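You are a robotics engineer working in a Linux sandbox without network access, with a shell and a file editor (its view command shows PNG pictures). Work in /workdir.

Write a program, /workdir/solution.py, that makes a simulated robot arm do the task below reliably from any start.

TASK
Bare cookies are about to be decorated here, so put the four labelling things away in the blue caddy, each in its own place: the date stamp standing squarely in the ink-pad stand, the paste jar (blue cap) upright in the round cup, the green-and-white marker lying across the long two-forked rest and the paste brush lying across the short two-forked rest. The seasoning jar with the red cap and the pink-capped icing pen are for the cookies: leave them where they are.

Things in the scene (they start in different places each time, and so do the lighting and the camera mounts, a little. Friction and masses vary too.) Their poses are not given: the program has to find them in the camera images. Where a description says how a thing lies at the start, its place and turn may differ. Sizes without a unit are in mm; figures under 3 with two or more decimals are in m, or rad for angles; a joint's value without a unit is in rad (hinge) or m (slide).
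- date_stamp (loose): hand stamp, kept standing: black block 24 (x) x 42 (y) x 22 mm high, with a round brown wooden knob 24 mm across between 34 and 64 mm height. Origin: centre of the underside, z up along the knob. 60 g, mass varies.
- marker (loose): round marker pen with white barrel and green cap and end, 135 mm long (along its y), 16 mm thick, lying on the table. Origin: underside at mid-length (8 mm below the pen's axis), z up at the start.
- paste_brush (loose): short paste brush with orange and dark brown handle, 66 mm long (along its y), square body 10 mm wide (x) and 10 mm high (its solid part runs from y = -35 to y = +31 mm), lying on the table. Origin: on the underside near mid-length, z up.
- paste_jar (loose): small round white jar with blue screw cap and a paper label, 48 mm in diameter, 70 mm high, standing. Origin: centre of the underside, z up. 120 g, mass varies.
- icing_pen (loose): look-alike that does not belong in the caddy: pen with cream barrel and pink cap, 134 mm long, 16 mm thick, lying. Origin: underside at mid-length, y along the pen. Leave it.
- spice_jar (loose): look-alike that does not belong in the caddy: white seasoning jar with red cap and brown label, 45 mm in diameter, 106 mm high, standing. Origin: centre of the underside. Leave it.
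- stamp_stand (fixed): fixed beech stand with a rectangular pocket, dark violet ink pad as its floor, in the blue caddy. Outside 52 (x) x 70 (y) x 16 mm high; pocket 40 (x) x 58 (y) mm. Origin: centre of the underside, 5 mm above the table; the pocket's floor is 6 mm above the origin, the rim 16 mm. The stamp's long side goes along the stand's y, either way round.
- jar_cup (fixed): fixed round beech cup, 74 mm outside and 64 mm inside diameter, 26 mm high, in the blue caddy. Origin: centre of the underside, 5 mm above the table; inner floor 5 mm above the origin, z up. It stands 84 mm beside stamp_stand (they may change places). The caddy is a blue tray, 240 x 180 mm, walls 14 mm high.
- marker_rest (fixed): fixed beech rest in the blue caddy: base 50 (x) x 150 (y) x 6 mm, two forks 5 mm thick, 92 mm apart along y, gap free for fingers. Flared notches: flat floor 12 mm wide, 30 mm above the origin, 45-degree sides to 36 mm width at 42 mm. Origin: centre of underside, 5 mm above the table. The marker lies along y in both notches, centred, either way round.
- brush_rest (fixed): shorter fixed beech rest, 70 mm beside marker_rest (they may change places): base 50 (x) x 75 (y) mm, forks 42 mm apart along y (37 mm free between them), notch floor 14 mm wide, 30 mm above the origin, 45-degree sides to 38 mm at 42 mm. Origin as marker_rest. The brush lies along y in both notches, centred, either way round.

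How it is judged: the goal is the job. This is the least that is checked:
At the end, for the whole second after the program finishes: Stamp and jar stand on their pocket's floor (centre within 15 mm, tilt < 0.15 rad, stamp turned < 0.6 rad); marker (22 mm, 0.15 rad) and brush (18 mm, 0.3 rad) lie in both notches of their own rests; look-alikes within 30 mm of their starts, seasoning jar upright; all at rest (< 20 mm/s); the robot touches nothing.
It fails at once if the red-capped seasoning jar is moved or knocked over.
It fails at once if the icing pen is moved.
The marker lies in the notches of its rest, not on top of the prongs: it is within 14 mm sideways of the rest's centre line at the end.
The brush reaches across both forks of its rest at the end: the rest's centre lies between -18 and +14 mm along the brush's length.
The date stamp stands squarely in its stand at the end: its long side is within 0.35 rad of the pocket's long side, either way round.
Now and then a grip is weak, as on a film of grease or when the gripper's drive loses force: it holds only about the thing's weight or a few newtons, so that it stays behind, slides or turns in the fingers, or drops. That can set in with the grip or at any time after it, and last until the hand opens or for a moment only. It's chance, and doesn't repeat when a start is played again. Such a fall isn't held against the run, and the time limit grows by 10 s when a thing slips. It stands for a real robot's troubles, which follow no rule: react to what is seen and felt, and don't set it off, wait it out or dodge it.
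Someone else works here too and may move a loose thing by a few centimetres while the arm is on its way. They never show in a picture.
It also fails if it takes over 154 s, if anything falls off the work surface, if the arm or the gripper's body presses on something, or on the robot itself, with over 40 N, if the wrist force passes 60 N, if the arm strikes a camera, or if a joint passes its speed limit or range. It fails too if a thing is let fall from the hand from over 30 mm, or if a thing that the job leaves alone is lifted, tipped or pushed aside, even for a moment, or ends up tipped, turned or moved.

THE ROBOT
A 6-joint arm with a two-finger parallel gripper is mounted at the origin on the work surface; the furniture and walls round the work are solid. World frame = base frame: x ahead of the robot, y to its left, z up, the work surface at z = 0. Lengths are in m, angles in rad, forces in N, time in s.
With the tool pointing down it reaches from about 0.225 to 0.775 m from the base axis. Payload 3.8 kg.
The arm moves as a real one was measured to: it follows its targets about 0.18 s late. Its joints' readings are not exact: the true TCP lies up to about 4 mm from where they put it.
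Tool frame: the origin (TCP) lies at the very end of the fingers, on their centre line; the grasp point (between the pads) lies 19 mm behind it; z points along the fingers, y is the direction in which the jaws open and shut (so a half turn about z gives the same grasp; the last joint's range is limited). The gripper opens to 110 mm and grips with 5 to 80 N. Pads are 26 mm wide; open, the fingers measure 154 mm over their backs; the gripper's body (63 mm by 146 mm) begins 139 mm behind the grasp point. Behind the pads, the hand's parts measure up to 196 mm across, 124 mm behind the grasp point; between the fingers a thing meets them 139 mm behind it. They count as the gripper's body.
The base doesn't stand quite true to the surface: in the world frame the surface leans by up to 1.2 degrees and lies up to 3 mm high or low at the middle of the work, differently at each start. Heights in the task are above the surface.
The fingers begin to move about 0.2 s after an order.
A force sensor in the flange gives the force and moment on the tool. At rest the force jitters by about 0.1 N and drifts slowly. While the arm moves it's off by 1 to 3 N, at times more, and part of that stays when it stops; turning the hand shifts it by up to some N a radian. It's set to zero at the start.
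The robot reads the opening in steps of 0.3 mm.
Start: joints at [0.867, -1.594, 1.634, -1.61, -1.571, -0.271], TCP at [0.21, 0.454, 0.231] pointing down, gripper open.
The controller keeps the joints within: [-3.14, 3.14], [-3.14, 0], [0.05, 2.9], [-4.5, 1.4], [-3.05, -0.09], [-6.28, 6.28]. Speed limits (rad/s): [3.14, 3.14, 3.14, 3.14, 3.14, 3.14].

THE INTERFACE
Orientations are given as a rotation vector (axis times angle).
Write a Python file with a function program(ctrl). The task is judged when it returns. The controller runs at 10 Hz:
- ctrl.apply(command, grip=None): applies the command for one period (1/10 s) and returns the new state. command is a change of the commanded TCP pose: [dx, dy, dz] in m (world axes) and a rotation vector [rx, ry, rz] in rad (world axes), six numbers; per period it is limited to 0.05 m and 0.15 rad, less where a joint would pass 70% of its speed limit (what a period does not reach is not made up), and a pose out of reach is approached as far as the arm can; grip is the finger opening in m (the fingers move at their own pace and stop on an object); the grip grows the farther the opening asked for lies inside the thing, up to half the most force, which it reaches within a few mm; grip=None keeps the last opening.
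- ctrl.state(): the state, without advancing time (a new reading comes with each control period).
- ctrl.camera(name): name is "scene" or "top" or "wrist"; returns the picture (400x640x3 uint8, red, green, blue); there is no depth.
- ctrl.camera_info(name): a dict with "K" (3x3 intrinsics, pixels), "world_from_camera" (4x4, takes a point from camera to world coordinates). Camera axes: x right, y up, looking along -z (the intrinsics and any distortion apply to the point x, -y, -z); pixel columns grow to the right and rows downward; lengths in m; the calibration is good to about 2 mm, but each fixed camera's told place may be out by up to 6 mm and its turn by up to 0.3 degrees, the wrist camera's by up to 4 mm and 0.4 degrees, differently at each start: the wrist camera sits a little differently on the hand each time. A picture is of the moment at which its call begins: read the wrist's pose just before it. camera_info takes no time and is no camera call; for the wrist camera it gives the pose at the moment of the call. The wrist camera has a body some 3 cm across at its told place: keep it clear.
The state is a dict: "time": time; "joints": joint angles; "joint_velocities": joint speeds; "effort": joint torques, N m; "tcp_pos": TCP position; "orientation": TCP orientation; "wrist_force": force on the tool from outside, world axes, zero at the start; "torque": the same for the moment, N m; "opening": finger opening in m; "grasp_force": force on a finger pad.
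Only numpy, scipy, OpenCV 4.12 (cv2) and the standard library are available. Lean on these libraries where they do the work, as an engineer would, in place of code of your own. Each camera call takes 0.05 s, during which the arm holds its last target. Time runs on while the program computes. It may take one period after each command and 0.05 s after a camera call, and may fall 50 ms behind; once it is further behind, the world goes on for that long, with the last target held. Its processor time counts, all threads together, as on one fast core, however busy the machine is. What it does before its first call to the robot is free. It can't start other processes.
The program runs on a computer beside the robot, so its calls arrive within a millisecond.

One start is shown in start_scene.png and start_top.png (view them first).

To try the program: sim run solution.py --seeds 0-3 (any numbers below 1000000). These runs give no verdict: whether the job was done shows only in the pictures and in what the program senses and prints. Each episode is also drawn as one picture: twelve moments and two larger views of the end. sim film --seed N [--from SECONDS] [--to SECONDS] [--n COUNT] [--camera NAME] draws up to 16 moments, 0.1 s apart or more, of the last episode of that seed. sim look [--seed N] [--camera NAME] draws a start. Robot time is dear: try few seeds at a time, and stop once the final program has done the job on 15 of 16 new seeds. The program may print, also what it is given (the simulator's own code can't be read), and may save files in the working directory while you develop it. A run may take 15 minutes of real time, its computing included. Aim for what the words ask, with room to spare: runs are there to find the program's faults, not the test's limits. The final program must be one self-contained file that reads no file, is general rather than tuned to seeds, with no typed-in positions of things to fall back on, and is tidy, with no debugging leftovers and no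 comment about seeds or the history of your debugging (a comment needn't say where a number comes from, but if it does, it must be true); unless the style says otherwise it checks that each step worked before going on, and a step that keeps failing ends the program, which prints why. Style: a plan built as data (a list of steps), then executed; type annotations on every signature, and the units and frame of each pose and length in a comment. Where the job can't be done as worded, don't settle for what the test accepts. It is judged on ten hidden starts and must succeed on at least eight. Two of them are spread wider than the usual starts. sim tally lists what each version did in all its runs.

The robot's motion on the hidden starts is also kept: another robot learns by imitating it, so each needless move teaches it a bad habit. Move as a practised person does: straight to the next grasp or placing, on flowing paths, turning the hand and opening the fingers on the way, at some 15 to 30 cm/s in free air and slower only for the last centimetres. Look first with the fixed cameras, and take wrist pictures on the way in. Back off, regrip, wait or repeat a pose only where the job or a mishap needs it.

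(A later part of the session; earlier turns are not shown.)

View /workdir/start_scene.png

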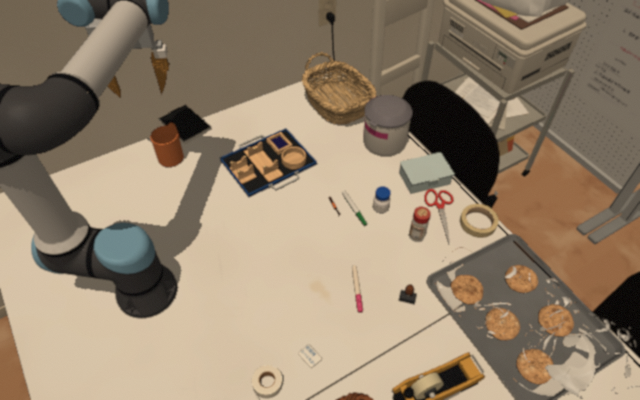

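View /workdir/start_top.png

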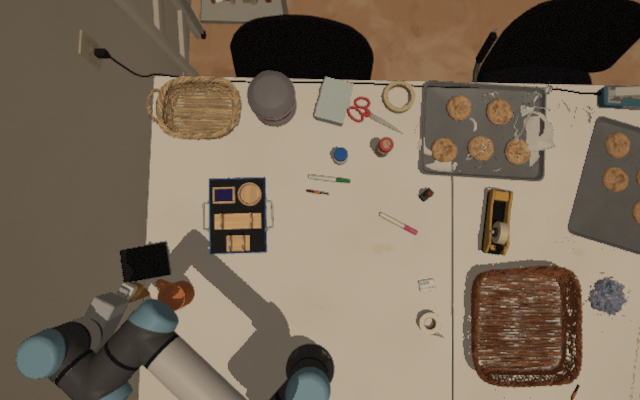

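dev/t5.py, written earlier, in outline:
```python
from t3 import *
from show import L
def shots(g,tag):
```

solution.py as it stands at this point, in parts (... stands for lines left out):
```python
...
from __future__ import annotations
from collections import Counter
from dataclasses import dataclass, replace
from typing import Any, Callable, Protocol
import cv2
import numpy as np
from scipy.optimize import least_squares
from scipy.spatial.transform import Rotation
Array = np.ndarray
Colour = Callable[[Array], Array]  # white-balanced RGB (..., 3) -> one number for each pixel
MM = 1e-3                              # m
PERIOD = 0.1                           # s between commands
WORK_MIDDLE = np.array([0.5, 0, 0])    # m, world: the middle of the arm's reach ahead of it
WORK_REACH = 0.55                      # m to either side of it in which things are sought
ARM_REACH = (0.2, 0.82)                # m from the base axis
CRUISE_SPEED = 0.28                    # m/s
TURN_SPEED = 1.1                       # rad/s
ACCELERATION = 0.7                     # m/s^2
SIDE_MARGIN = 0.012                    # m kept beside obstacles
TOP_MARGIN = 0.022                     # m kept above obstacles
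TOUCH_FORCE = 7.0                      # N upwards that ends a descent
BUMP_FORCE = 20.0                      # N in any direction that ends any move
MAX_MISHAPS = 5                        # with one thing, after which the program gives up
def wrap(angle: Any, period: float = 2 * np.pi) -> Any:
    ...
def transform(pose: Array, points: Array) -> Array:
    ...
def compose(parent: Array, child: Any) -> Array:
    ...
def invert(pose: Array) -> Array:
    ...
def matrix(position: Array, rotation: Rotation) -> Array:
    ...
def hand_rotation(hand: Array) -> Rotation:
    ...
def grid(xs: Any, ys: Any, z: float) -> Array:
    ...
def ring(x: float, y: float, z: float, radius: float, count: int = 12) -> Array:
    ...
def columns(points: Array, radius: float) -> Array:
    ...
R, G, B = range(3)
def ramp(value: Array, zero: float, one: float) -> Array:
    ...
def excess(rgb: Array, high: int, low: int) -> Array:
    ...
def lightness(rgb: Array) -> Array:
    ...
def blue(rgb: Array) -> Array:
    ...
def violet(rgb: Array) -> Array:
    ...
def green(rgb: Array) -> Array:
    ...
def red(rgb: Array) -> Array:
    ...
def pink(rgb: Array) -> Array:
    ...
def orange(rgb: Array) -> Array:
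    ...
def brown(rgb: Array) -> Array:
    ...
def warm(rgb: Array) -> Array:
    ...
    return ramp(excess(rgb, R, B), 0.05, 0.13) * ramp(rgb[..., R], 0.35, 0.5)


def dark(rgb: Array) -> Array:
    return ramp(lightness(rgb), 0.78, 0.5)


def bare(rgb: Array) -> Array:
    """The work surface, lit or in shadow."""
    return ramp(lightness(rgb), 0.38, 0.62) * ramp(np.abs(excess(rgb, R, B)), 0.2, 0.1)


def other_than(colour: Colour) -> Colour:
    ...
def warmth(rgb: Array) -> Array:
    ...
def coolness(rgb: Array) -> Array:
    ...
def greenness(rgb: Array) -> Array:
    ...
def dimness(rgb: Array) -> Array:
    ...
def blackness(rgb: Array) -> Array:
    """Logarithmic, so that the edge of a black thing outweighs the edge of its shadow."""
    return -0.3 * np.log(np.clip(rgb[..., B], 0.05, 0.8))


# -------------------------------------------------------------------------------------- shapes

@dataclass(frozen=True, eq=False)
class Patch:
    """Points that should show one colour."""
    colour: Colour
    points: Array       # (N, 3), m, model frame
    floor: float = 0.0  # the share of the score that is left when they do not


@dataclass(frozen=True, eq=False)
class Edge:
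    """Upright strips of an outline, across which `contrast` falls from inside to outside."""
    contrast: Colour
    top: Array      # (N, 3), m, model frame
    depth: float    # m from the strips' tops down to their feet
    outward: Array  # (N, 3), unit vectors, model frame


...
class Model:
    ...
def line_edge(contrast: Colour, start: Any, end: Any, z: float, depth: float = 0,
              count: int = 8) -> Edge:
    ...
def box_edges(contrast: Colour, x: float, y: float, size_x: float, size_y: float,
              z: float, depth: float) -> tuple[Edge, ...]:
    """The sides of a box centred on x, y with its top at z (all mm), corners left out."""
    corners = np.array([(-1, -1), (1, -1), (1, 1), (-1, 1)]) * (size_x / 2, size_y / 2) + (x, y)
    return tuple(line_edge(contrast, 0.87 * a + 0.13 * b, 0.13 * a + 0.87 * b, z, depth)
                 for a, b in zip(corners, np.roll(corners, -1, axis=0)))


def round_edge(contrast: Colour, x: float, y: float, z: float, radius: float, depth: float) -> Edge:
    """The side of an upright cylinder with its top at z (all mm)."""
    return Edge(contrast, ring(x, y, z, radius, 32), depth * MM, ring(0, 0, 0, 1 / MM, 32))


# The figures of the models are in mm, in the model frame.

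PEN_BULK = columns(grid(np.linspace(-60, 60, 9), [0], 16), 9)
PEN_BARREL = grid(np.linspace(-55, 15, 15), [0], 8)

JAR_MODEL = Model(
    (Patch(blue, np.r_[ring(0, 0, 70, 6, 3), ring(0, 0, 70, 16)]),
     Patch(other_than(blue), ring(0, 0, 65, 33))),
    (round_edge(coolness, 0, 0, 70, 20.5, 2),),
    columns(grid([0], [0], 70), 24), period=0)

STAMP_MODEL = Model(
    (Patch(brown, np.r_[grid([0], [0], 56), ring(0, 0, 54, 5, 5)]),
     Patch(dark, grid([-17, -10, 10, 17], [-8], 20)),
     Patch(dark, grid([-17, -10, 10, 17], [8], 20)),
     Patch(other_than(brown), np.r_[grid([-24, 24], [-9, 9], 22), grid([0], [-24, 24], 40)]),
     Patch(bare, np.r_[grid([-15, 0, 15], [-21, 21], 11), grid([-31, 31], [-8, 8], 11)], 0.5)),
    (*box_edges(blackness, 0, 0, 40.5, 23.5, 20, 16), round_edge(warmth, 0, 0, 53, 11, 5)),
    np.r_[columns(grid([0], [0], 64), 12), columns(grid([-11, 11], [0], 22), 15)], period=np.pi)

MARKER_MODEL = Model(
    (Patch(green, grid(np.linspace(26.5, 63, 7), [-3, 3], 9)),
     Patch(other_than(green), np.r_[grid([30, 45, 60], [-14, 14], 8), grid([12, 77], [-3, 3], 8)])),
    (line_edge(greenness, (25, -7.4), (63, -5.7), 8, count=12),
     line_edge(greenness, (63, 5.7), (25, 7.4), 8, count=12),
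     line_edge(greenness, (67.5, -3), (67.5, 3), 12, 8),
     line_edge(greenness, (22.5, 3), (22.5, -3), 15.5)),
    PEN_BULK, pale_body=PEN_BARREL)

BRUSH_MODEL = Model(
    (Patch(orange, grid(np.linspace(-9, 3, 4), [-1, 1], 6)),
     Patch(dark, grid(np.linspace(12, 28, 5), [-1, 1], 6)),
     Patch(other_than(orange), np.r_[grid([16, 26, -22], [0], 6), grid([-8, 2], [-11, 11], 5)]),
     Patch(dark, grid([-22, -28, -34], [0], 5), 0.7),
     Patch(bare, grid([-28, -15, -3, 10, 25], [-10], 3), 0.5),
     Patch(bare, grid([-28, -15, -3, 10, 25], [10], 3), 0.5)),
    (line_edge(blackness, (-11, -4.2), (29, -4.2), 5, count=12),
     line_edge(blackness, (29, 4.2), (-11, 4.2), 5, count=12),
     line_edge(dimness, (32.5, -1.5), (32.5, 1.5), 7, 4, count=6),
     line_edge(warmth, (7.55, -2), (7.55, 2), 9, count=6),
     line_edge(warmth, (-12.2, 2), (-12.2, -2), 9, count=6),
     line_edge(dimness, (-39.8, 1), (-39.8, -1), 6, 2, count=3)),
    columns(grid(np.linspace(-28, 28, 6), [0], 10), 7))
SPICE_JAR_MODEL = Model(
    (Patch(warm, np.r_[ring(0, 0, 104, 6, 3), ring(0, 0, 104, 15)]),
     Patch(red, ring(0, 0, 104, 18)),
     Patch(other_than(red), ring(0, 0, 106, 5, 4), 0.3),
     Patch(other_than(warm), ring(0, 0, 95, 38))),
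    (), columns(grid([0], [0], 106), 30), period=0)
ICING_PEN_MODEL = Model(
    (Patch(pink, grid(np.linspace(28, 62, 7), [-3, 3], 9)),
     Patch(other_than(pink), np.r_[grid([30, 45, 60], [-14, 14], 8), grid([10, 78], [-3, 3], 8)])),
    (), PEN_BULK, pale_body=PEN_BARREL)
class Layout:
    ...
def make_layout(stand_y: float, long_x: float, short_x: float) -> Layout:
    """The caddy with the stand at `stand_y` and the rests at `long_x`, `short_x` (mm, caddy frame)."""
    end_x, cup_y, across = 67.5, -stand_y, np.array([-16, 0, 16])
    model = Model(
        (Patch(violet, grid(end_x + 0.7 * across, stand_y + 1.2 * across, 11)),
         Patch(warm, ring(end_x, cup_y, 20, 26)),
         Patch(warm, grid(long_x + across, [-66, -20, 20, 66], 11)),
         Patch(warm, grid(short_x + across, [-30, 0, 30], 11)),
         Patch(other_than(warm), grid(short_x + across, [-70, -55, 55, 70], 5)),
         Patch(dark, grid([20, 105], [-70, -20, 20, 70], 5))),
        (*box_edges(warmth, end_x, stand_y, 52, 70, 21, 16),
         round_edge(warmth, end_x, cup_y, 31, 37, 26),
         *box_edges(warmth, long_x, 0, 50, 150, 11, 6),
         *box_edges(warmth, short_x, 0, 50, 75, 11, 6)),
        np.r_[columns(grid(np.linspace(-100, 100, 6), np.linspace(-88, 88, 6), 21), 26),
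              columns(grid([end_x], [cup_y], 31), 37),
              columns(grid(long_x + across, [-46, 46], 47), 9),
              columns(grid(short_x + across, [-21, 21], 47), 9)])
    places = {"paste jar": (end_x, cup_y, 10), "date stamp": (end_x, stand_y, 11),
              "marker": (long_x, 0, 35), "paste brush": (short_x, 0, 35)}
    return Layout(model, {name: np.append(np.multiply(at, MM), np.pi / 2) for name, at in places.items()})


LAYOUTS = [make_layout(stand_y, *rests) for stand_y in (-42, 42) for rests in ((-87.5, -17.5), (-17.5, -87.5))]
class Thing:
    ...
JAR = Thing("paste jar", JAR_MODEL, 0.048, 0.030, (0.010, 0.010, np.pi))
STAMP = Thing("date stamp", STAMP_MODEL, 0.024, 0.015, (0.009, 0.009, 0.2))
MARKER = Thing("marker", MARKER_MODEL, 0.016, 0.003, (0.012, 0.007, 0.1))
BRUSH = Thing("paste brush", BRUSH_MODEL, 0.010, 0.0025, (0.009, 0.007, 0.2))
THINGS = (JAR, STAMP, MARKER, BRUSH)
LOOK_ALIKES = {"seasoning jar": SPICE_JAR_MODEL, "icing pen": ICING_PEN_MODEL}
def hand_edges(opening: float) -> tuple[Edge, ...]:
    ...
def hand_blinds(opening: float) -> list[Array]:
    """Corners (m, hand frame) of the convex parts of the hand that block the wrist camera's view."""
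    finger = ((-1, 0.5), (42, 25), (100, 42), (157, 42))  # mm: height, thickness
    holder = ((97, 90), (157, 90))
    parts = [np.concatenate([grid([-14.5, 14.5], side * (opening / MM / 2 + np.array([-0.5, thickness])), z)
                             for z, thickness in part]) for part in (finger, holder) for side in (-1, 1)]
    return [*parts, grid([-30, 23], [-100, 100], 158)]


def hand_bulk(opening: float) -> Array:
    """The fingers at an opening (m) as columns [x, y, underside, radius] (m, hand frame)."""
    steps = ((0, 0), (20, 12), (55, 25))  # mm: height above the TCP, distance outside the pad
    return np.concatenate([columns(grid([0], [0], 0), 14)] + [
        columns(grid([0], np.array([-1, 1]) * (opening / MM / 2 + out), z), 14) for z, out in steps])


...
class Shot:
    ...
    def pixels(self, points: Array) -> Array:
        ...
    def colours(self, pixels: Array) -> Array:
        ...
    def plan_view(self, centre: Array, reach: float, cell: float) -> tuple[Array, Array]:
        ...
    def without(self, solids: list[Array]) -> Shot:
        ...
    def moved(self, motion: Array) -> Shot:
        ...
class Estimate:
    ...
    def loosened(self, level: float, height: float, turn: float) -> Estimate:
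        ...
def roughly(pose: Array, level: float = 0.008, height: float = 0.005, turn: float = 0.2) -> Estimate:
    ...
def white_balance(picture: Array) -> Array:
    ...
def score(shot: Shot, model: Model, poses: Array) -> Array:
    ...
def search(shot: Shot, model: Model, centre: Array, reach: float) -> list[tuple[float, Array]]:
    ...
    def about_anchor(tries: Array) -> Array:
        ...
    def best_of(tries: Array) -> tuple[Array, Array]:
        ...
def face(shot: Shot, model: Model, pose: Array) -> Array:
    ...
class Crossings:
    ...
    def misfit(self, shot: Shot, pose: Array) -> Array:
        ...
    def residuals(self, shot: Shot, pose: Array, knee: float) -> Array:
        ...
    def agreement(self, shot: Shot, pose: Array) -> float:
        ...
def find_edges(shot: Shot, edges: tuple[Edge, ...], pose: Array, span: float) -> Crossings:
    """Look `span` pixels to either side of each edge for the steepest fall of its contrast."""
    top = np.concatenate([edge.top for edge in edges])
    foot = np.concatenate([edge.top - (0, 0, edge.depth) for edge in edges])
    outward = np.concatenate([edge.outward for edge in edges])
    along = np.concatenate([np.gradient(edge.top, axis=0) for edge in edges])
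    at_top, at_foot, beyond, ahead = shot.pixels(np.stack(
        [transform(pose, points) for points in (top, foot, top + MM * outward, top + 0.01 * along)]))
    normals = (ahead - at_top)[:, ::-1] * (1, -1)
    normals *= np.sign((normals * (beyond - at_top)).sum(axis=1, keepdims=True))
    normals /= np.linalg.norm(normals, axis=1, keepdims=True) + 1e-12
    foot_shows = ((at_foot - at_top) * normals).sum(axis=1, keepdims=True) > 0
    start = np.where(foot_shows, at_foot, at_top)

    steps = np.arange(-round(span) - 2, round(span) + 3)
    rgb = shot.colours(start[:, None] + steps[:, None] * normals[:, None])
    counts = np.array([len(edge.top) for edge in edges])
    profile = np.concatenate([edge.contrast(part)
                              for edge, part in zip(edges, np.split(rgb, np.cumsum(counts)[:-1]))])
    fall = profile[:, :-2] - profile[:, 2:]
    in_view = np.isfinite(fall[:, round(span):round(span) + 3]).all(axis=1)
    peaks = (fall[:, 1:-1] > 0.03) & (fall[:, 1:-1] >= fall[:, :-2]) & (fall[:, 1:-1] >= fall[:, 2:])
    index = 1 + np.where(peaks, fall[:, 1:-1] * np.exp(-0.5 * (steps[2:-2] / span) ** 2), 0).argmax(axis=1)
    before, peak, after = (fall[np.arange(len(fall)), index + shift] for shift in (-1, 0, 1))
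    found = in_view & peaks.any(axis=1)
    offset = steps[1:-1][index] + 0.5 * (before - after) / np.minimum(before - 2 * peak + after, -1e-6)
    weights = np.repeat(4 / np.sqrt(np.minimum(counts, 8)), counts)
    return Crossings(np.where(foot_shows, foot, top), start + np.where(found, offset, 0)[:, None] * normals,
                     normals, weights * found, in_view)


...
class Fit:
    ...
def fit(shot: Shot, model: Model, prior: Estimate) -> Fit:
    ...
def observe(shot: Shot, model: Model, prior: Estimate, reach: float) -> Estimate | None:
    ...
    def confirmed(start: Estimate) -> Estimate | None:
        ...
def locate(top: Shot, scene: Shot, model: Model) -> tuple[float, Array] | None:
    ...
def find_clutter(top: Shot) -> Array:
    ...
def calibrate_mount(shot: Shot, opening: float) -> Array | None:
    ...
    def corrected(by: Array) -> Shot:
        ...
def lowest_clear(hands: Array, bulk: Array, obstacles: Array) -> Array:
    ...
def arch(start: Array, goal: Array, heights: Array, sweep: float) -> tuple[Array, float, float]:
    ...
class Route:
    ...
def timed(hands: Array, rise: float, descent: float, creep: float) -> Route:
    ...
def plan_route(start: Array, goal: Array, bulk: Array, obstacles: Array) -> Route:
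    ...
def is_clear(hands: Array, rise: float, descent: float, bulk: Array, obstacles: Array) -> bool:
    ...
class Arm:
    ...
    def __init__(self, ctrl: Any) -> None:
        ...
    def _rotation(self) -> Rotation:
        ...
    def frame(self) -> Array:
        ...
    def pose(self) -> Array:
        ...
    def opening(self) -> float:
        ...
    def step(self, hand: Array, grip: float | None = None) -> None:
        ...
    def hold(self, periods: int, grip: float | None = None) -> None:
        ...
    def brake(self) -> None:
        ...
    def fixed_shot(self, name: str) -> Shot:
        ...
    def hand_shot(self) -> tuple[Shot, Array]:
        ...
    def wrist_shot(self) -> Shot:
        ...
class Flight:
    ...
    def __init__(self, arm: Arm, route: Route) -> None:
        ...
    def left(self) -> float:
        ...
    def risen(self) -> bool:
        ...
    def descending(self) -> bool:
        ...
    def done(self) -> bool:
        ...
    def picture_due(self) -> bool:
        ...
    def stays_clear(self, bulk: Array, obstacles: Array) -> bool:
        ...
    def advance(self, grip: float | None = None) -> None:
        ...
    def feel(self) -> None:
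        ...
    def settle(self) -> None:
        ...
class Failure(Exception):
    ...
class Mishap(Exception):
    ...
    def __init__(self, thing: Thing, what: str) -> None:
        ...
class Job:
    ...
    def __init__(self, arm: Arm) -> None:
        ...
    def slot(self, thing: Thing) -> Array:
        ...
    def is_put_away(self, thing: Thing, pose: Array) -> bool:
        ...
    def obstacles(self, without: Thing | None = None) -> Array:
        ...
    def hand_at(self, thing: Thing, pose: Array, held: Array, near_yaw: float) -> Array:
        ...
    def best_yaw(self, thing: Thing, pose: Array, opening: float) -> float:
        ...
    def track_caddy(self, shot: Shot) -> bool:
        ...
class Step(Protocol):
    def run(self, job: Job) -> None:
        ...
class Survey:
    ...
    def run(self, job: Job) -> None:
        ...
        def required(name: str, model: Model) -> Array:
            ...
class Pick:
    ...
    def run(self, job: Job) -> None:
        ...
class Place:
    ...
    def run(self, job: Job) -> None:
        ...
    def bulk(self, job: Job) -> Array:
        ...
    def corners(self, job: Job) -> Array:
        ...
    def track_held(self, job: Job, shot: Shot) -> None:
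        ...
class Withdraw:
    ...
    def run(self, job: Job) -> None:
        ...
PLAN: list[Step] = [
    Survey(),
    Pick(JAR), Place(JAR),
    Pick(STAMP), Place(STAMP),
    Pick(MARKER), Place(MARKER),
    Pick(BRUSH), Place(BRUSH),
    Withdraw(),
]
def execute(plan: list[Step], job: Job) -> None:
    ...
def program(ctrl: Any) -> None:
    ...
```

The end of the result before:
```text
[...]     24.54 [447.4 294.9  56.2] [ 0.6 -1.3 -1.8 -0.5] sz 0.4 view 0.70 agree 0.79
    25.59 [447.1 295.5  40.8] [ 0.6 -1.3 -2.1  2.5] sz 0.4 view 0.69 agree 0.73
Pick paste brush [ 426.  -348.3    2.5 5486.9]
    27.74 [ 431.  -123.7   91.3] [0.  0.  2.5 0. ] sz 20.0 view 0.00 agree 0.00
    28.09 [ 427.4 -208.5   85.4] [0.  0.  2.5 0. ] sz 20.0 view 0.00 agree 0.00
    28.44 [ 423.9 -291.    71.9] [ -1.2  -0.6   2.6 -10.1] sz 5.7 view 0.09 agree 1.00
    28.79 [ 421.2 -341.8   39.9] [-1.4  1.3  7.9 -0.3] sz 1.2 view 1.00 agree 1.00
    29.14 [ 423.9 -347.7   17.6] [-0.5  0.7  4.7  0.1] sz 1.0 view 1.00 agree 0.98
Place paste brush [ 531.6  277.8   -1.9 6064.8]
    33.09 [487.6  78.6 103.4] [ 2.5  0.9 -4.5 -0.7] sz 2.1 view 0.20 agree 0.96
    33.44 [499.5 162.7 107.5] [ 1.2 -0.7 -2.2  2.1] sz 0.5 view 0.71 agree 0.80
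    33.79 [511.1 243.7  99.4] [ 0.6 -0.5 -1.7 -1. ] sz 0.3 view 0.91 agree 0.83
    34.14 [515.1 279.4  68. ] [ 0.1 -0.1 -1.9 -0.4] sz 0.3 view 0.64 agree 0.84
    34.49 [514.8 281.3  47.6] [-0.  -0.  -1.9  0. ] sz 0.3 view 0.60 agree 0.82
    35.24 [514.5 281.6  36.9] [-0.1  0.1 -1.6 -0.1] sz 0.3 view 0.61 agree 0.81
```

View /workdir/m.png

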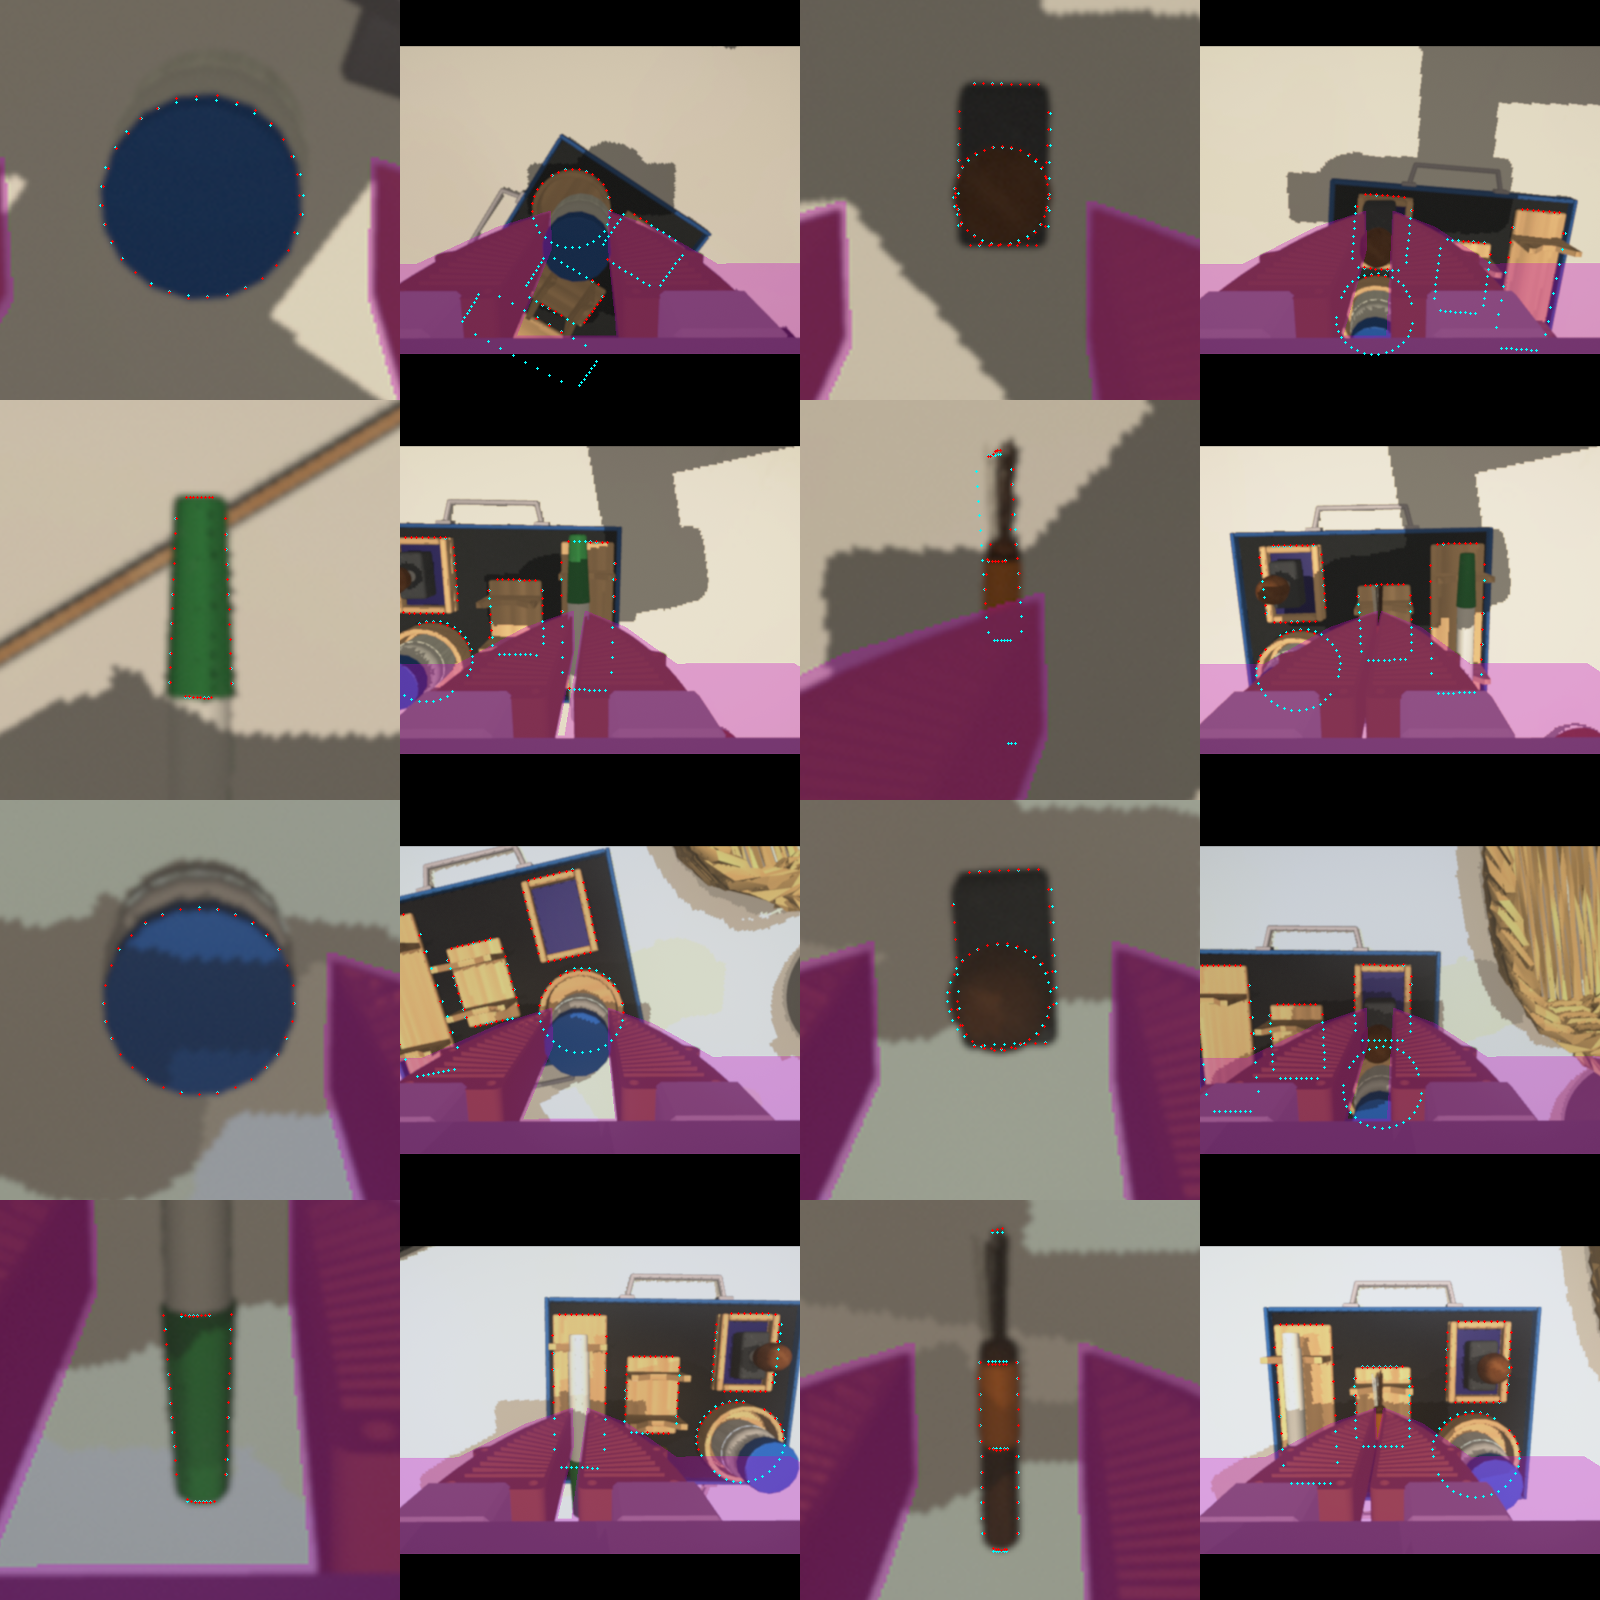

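```bash
cd /workdir/dev; cat > t6.py <<'E'
from t5 import *
for n in ('a_2962','a_2552','a_8223'):
    g=L(n)
    for tag in ('Place paste jar','Place date stamp','Place marker'):
        S=[s for s in g['steps'] if s[0]==tag][-14:]
        print(n,tag,' '.join('%.1f/%.0f'%(s[3]['tcp_pos'][2]*1e3,s[3]['wrist_force'][2]) for s in S))
I=[]
for n,z in (('a_2962',0),('a_2552',-.002),('a_8223',0)):
    g=L(n); e=g['events'][1]; p=e[4]['paste jar'].copy()
    for sh,s,im in shots(g,e[0])[-5:]:
        q=fit(sh,JAR_MODEL,roughly(p,.004,.02)).estimate.pose; 
        c=transform(q,np.array([[0,0,.07]]))[0]; ray=c-sh.camera[:3,3]; c=c+ray*(z+.07-c[2])/ray[2]
        _,rgb=sh.plan_view(c,.04,.00022); o=np.nan_to_num(rgb*200).clip(0,255).astype(np.uint8).copy()
        cv2.circle(o,(182,182),int(20.5/.22),(255,0,0),1); I.append(o)
save('../m.png',np.vstack([np.hstack(I[i:i+5]) for i in range(0,15,5)]))
E
python3 t6.py
```

View /workdir/m.png

```text
a_2962 Place paste jar 128.5/1 109.6/-1 85.6/-1 74.5/-0 64.9/-1 55.1/-1 50.8/-1 46.9/-1 43.0/2 41.4/2 40.1/2 39.5/2 39.2/0 39.1/1
a_2962 Place date stamp 99.5/-0 84.8/0 69.7/-1 53.7/-0 46.7/-0 40.6/-1 34.1/-0 31.2/-0 28.7/-0 26.7/-0 25.6/4 25.5/5 25.1/0 24.9/1
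a_2962 Place marker 96.5/-0 88.9/1 78.5/1 65.3/0 58.8/1 52.8/-0 46.5/-1 43.6/0 41.1/0 39.1/-0 38.1/0 37.7/-0 37.6/0 37.6/0
a_2552 Place paste jar 96.0/-1 79.2/-2 70.4/-2 62.5/-1 54.1/-2 50.3/-2 46.8/-2 44.0/-2 42.5/16 42.6/14 43.5/-2 44.9/-2 45.6/-1 45.8/-1
a_2552 Place date stamp 92.9/0 86.0/-0 71.2/-0 61.8/-1 52.8/-1 43.2/-1 38.8/-1 34.8/-0 30.6/-1 28.8/-1 27.3/-1 26.6/-1 26.4/-0 26.3/-0
a_2552 Place marker 104.0/0 97.7/1 87.7/0 72.9/-1 64.3/-0 56.2/-1 48.0/-0 44.4/-0 41.2/-1 38.7/-1 37.0/-1 36.2/-1 35.9/-0 35.8/-0
a_8223 Place paste jar 110.6/-0 96.0/-1 85.4/-1 74.1/-2 61.6/-2 56.1/-1 51.1/-1 45.7/-1 44.5/24 44.3/26 45.6/-3 47.7/-2 48.8/-0 49.2/0
a_8223 Place date stamp 99.2/-1 81.9/-1 62.1/-1 53.4/-1 45.9/-0 38.1/-1 34.5/-1 31.2/-1 28.6/-0 26.6/-0 26.1/6 26.0/7 25.4/0 25.3/0
a_8223 Place marker 84.7/0 70.4/-0 63.0/-0 56.2/0 48.8/-0 45.4/1 42.3/-0 39.8/0 38.4/14 38.4/12 39.3/1 40.2/-0 40.7/0 40.8/-0
```

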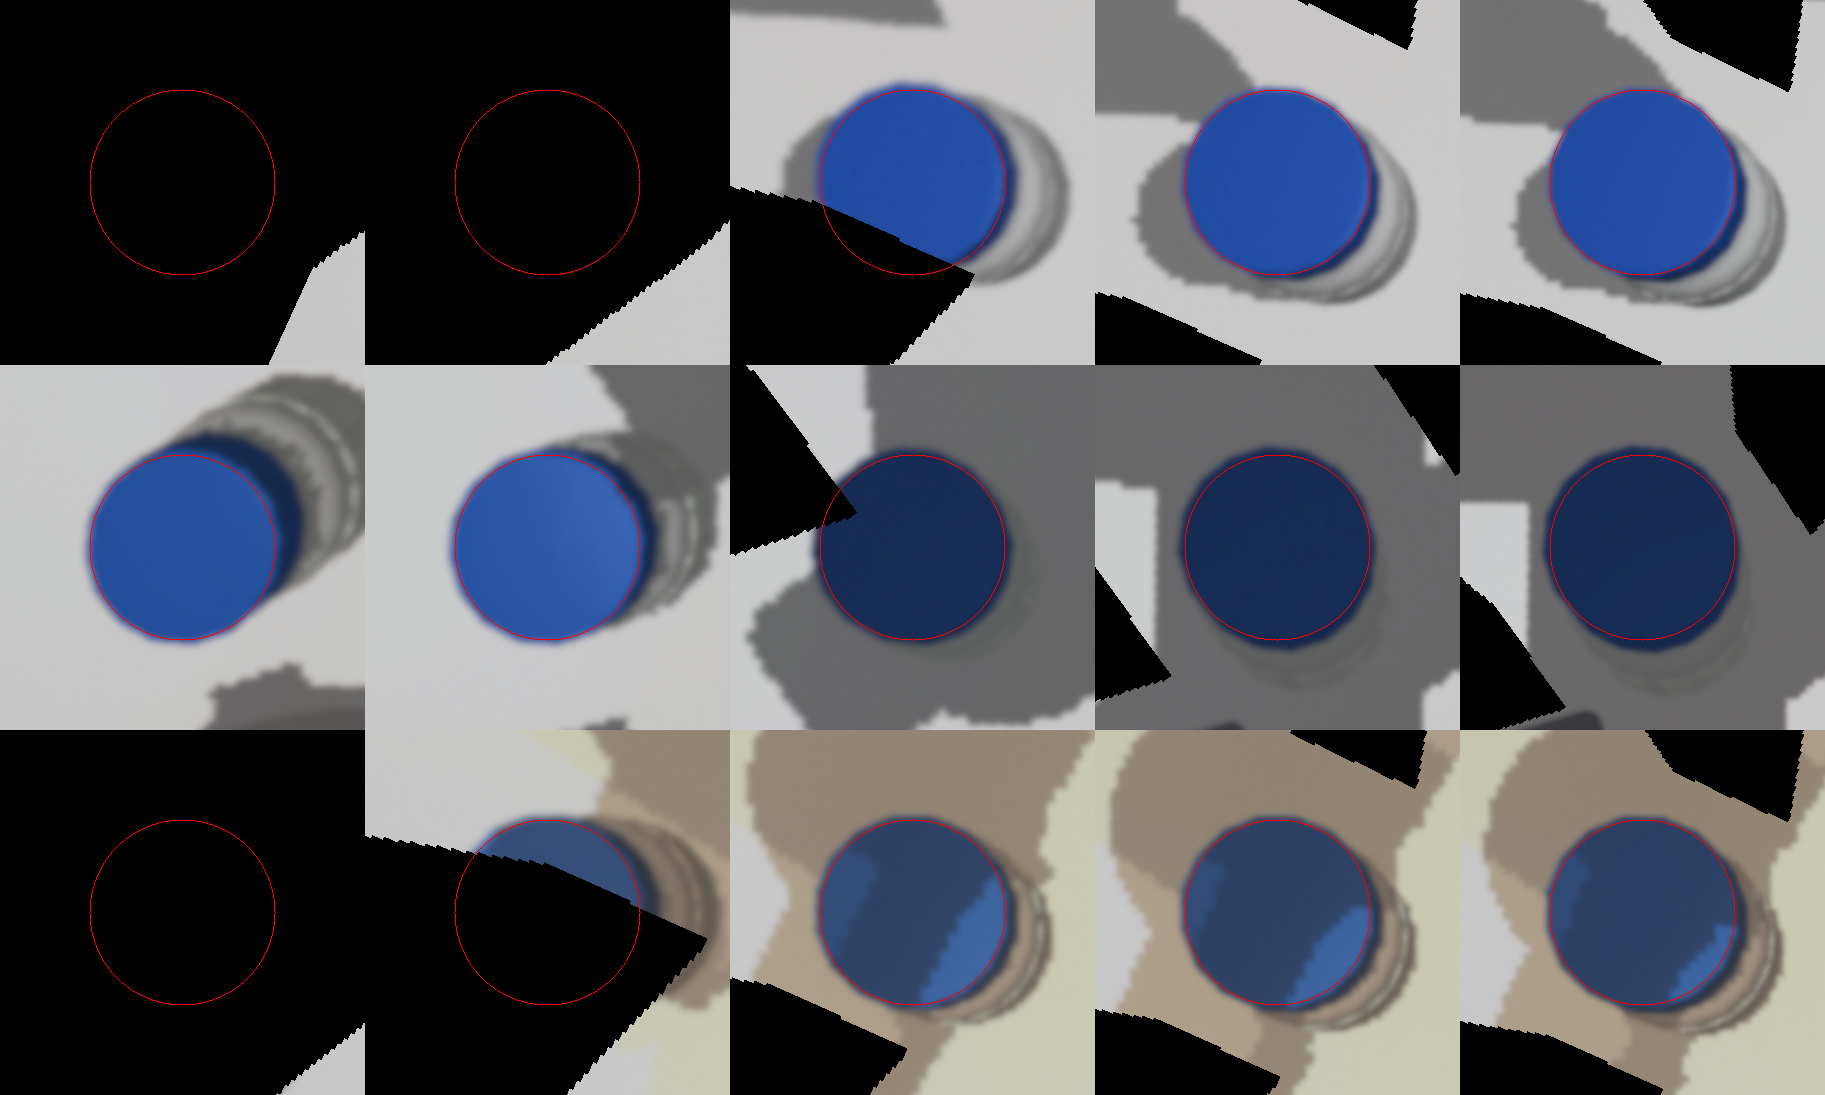

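```bash
cd /workdir; python3 - <<'E'
s=open('solution.py').read()
def rep(a,b,n=1):
    global s
    assert s.count(a)>=1,a
    s=s.replace(a,b)
def between(a,b,new):
    global s
    i=s.index(a); j=s.index(b,i) if b else len(s)
    s=s[:i]+new+s[j:]
rep('''    outward: Array  # (N, 3), unit vectors, model frame
''','''    outward: Array  # (N, 3), unit vectors, model frame
    top_only: bool = False  # leave out strips that face the camera: light decides which end shows
''')
rep("    (round_edge(coolness, 0, 0, 70, 20.5, 2),),","    (replace(round_edge(coolness, 0, 0, 70, 20.9, 12), top_only=True),),")
rep('''    weights = np.repeat(4''','''    in_view &= ~(foot_shows[:, 0] & np.repeat([edge.top_only for edge in edges], counts))
    found = in_view & peaks.any(axis=1)
    weights = np.repeat(4''')
s=s.replace("    found = in_view & peaks.any(axis=1)\n    offset","    offset")
rep('''         *box_edges(warmth, short_x, 0, 50, 75, 11, 6)),''','''         *box_edges(warmth, short_x, 0, 50, 75, 11, 6),
         *box_edges(coolness, 0, 0, 238, 179, 14, 12, count=16)),''')
rep("z: float, depth: float) -> tuple[Edge, ...]:","z: float, depth: float, count: int = 8) -> tuple[Edge, ...]:")
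rep("0.13 * a + 0.87 * b, z, depth)","0.13 * a + 0.87 * b, z, depth, count)")
rep("    holder = ((97, 90), (157, 90))","    holder = ((100, 43), (112, 43), (112, 44), (157, 44))")
between("    finger = ((-1, 0.5)","def hand_bulk",'''    sections = ((-1, 0.5), (42, 26), (98, 46), (157, 46))  # mm: height, thickness
    fingers = [np.concatenate([grid([-14.5, 14.5], side * (opening / MM / 2 + np.array([-0.5, thickness])), z)
                               for z, thickness in sections]) for side in (-1, 1)]
    return [*fingers, grid([-30, 23], [-100, 100], 158)]


''')
rep("     Patch(dark, grid([-22, -28, -34], [0], 5), 0.7),","     Patch(dark, grid([-22, -28, -34], [0], 5), 0.8),\n     Patch(pale, grid([-20, -24, -28], [-3.5, 3.5], 5), 0.6),")
rep('''def bare(rgb''','''def pale(rgb: Array) -> Array:
    return ramp(lightness(rgb), 0.3, 0.9)


def bare(rgb''')
open('solution.py','w').write(s)
E
cd dev; cat > t7.py <<'E'
from t5 import *
np.set_printoptions(precision=2)
for n,z in (('a_2962',-3),('a_2552',-3.3),('a_8223',-.4)):
    g=L(n); e=g['events'][1]; p=e[4]['paste jar'].copy()
    print(n,'jar',z,[(round(r.estimate.pose[2]*1e3,1),round(r.in_view,2)) for r in [fit(sh,JAR_MODEL,roughly(p,.004,.02)) for sh,s,im in shots(g,e[0])]])
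    m=LAYOUTS[g['events'][0][7]].model; cad=g['events'][-1][5]; A=[]
    for tag in ('Place paste jar','Place date stamp','Place marker','Place paste brush','Withdraw '):
        for sh,s,im in shots(g,tag):
            r=fit(sh,replace(m,edges=m.edges[:-4]),roughly(cad,.003,.003,.02)); p=r.estimate.pose
            if r.in_view<.5: continue
            f=find_edges(sh,m.edges,p,3); mis=np.where(f.weights>0,f.misfit(sh,p),np.nan)
            mm=np.linalg.norm(sh.camera[:3,3]-p[:3])/410*1e3
            A.append([np.nanmedian(x) for x in np.split(-mis*mm,np.cumsum([len(e.top) for e in m.edges])[:-1])])
    print(np.nanmedian(A,0),np.nanstd(A,0)[-4:])
sh,s,im=shots(g,'Place marker')[4]; sh2,s,im2=shots(g,'Pick paste jar')[4]
save('../m.png',np.hstack([np.where(np.isnan(a.rgb),b*.7+(60,0,60),b).clip(0,255).astype(np.uint8) for a,b in((sh,im),(sh2,im2))]))
for k in range(20):
    d=load(k); a=Arm(C(d)); top=a.fixed_shot('top'); sc=a.fixed_shot('scene'); v,p=locate(top,sc,BRUSH_MODEL); q=compose(p,[-.0047,0,0,np.pi])
    r1,r2=fit(top,BRUSH_MODEL,roughly(p,.003,MM)),fit(top,BRUSH_MODEL,roughly(q,.003,MM))
    print(k,'%.2f'%v,p*1e3,'score %.2f %.2f agree %.2f %.2f'%(score(top,BRUSH_MODEL,r1.estimate.pose),score(top,BRUSH_MODEL,r2.estimate.pose),r1.agreement,r2.agreement))
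E
python3 t7.py 2>/dev/null
```

View /workdir/m.png

```text
a_2962 jar -3 [(np.float64(1.8), 0.0), (np.float64(1.8), 0.0), (np.float64(-0.6), 0.38), (np.float64(-5.1), 0.62), (np.float64(-4.3), 0.62)]
[ 0.15 -0.17  0.2   0.24 -0.34  0.11  0.11  0.28 -0.56  0.22 -0.05  0.06 -0.14 -0.29  1.6  -0.07 -0.7 ] [0.45 0.68 0.33 0.54]
a_2552 jar -3.3 [(np.float64(-0.8), 0.53), (np.float64(-1.9), 0.56), (np.float64(0.0), 0.53), (np.float64(-0.6), 0.59), (np.float64(-0.1), 0.59)]
[ 0.46  0.02  0.17  0.33 -1.07  0.02  0.24 -1.47 -0.   -0.03  0.38  0.09  0.   -0.13  2.63 -0.56 -0.97] [0.1  0.26 0.37 0.3 ]
a_8223 jar -0.4 [(np.float64(6.5), 0.0), (np.float64(6.5), 0.0), (np.float64(8.6), 0.19), (np.float64(1.4), 0.59), (np.float64(0.9), 0.62), (np.float64(0.7), 0.62)]
[-0.24 -0.4   0.    0.01 -0.74  0.12 -0.23  0.15  0.12  0.15  0.51  0.02 -0.72  0.22  1.58 -0.25 -0.13] [0.44 0.52 0.25 0.44]
0 0.70 [ 382.57 -207.96    0.02 4975.08] score 0.63 0.65 agree 1.00 1.00
1 0.74 [ 537.35 -304.92   -0.02 1549.62] score 0.64 0.60 agree 1.00 1.00
2 0.72 [ 482.06 -151.87    0.05  162.25] score 0.63 0.68 agree 1.00 1.00
3 0.66 [ 493.32  -40.14   -0.01 5843.56] score 0.64 0.62 agree 1.00 1.00
4 0.67 [ 420.82 -346.58   -0.03 5493.12] score 0.65 0.52 agree 1.00 1.00
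5 0.66 [ 391.43 -261.19   -0.05 2200.84] score 0.63 0.50 agree 1.00 1.00
6 0.73 [ 607.94    7.36   -0.01 1215.77] score 0.81 0.41 agree 1.00 1.00
7 0.69 [ 552.82  -70.91    0.02 5222.66] score 0.63 0.55 agree 1.00 1.00
8 0.68 [ 545.53  150.27   -0.03 4447.38] score 0.64 0.53 agree 1.00 1.00
9 0.58 [ 619.4   -78.73    0.   2934.44] score 0.63 0.48 agree 1.00 1.00
10 0.76 [ 553.87 -250.75   -0.04 2554.01] score 0.84 0.59 agree 1.00 1.00
11 0.72 [ 495.5  -323.83    0.01 1284.13] score 0.60 0.60 agree 1.00 1.00
12 0.68 [ 529.6  -278.15   -0.02 4440.73] score 0.64 0.45 agree 1.00 1.00
13 0.80 [ 458.64   46.85   -0.   4779.02] score 0.88 0.62 agree 1.00 1.00
14 0.72 [ 419.3  -311.63   -0.02 5670.7 ] score 0.63 0.63 agree 1.00 1.00
15 0.69 [ 624.15   -3.09    0.   3494.36] score 0.80 0.50 agree 1.00 1.00
16 0.74 [ 472.66 -174.51    0.   5139.17] score 0.81 0.38 agree 1.00 1.00
17 0.59 [ 418.45 -364.91    0.02 4603.46] score 0.64 0.54 agree 1.00 1.00
18 0.69 [ 633.02 -284.94   -0.03  415.84] score 0.64 0.58 agree 1.00 1.00
19 0.79 [ 424.74  -60.73   -0.05 2005.25] score 0.86 0.58 agree 1.00 1.00
```

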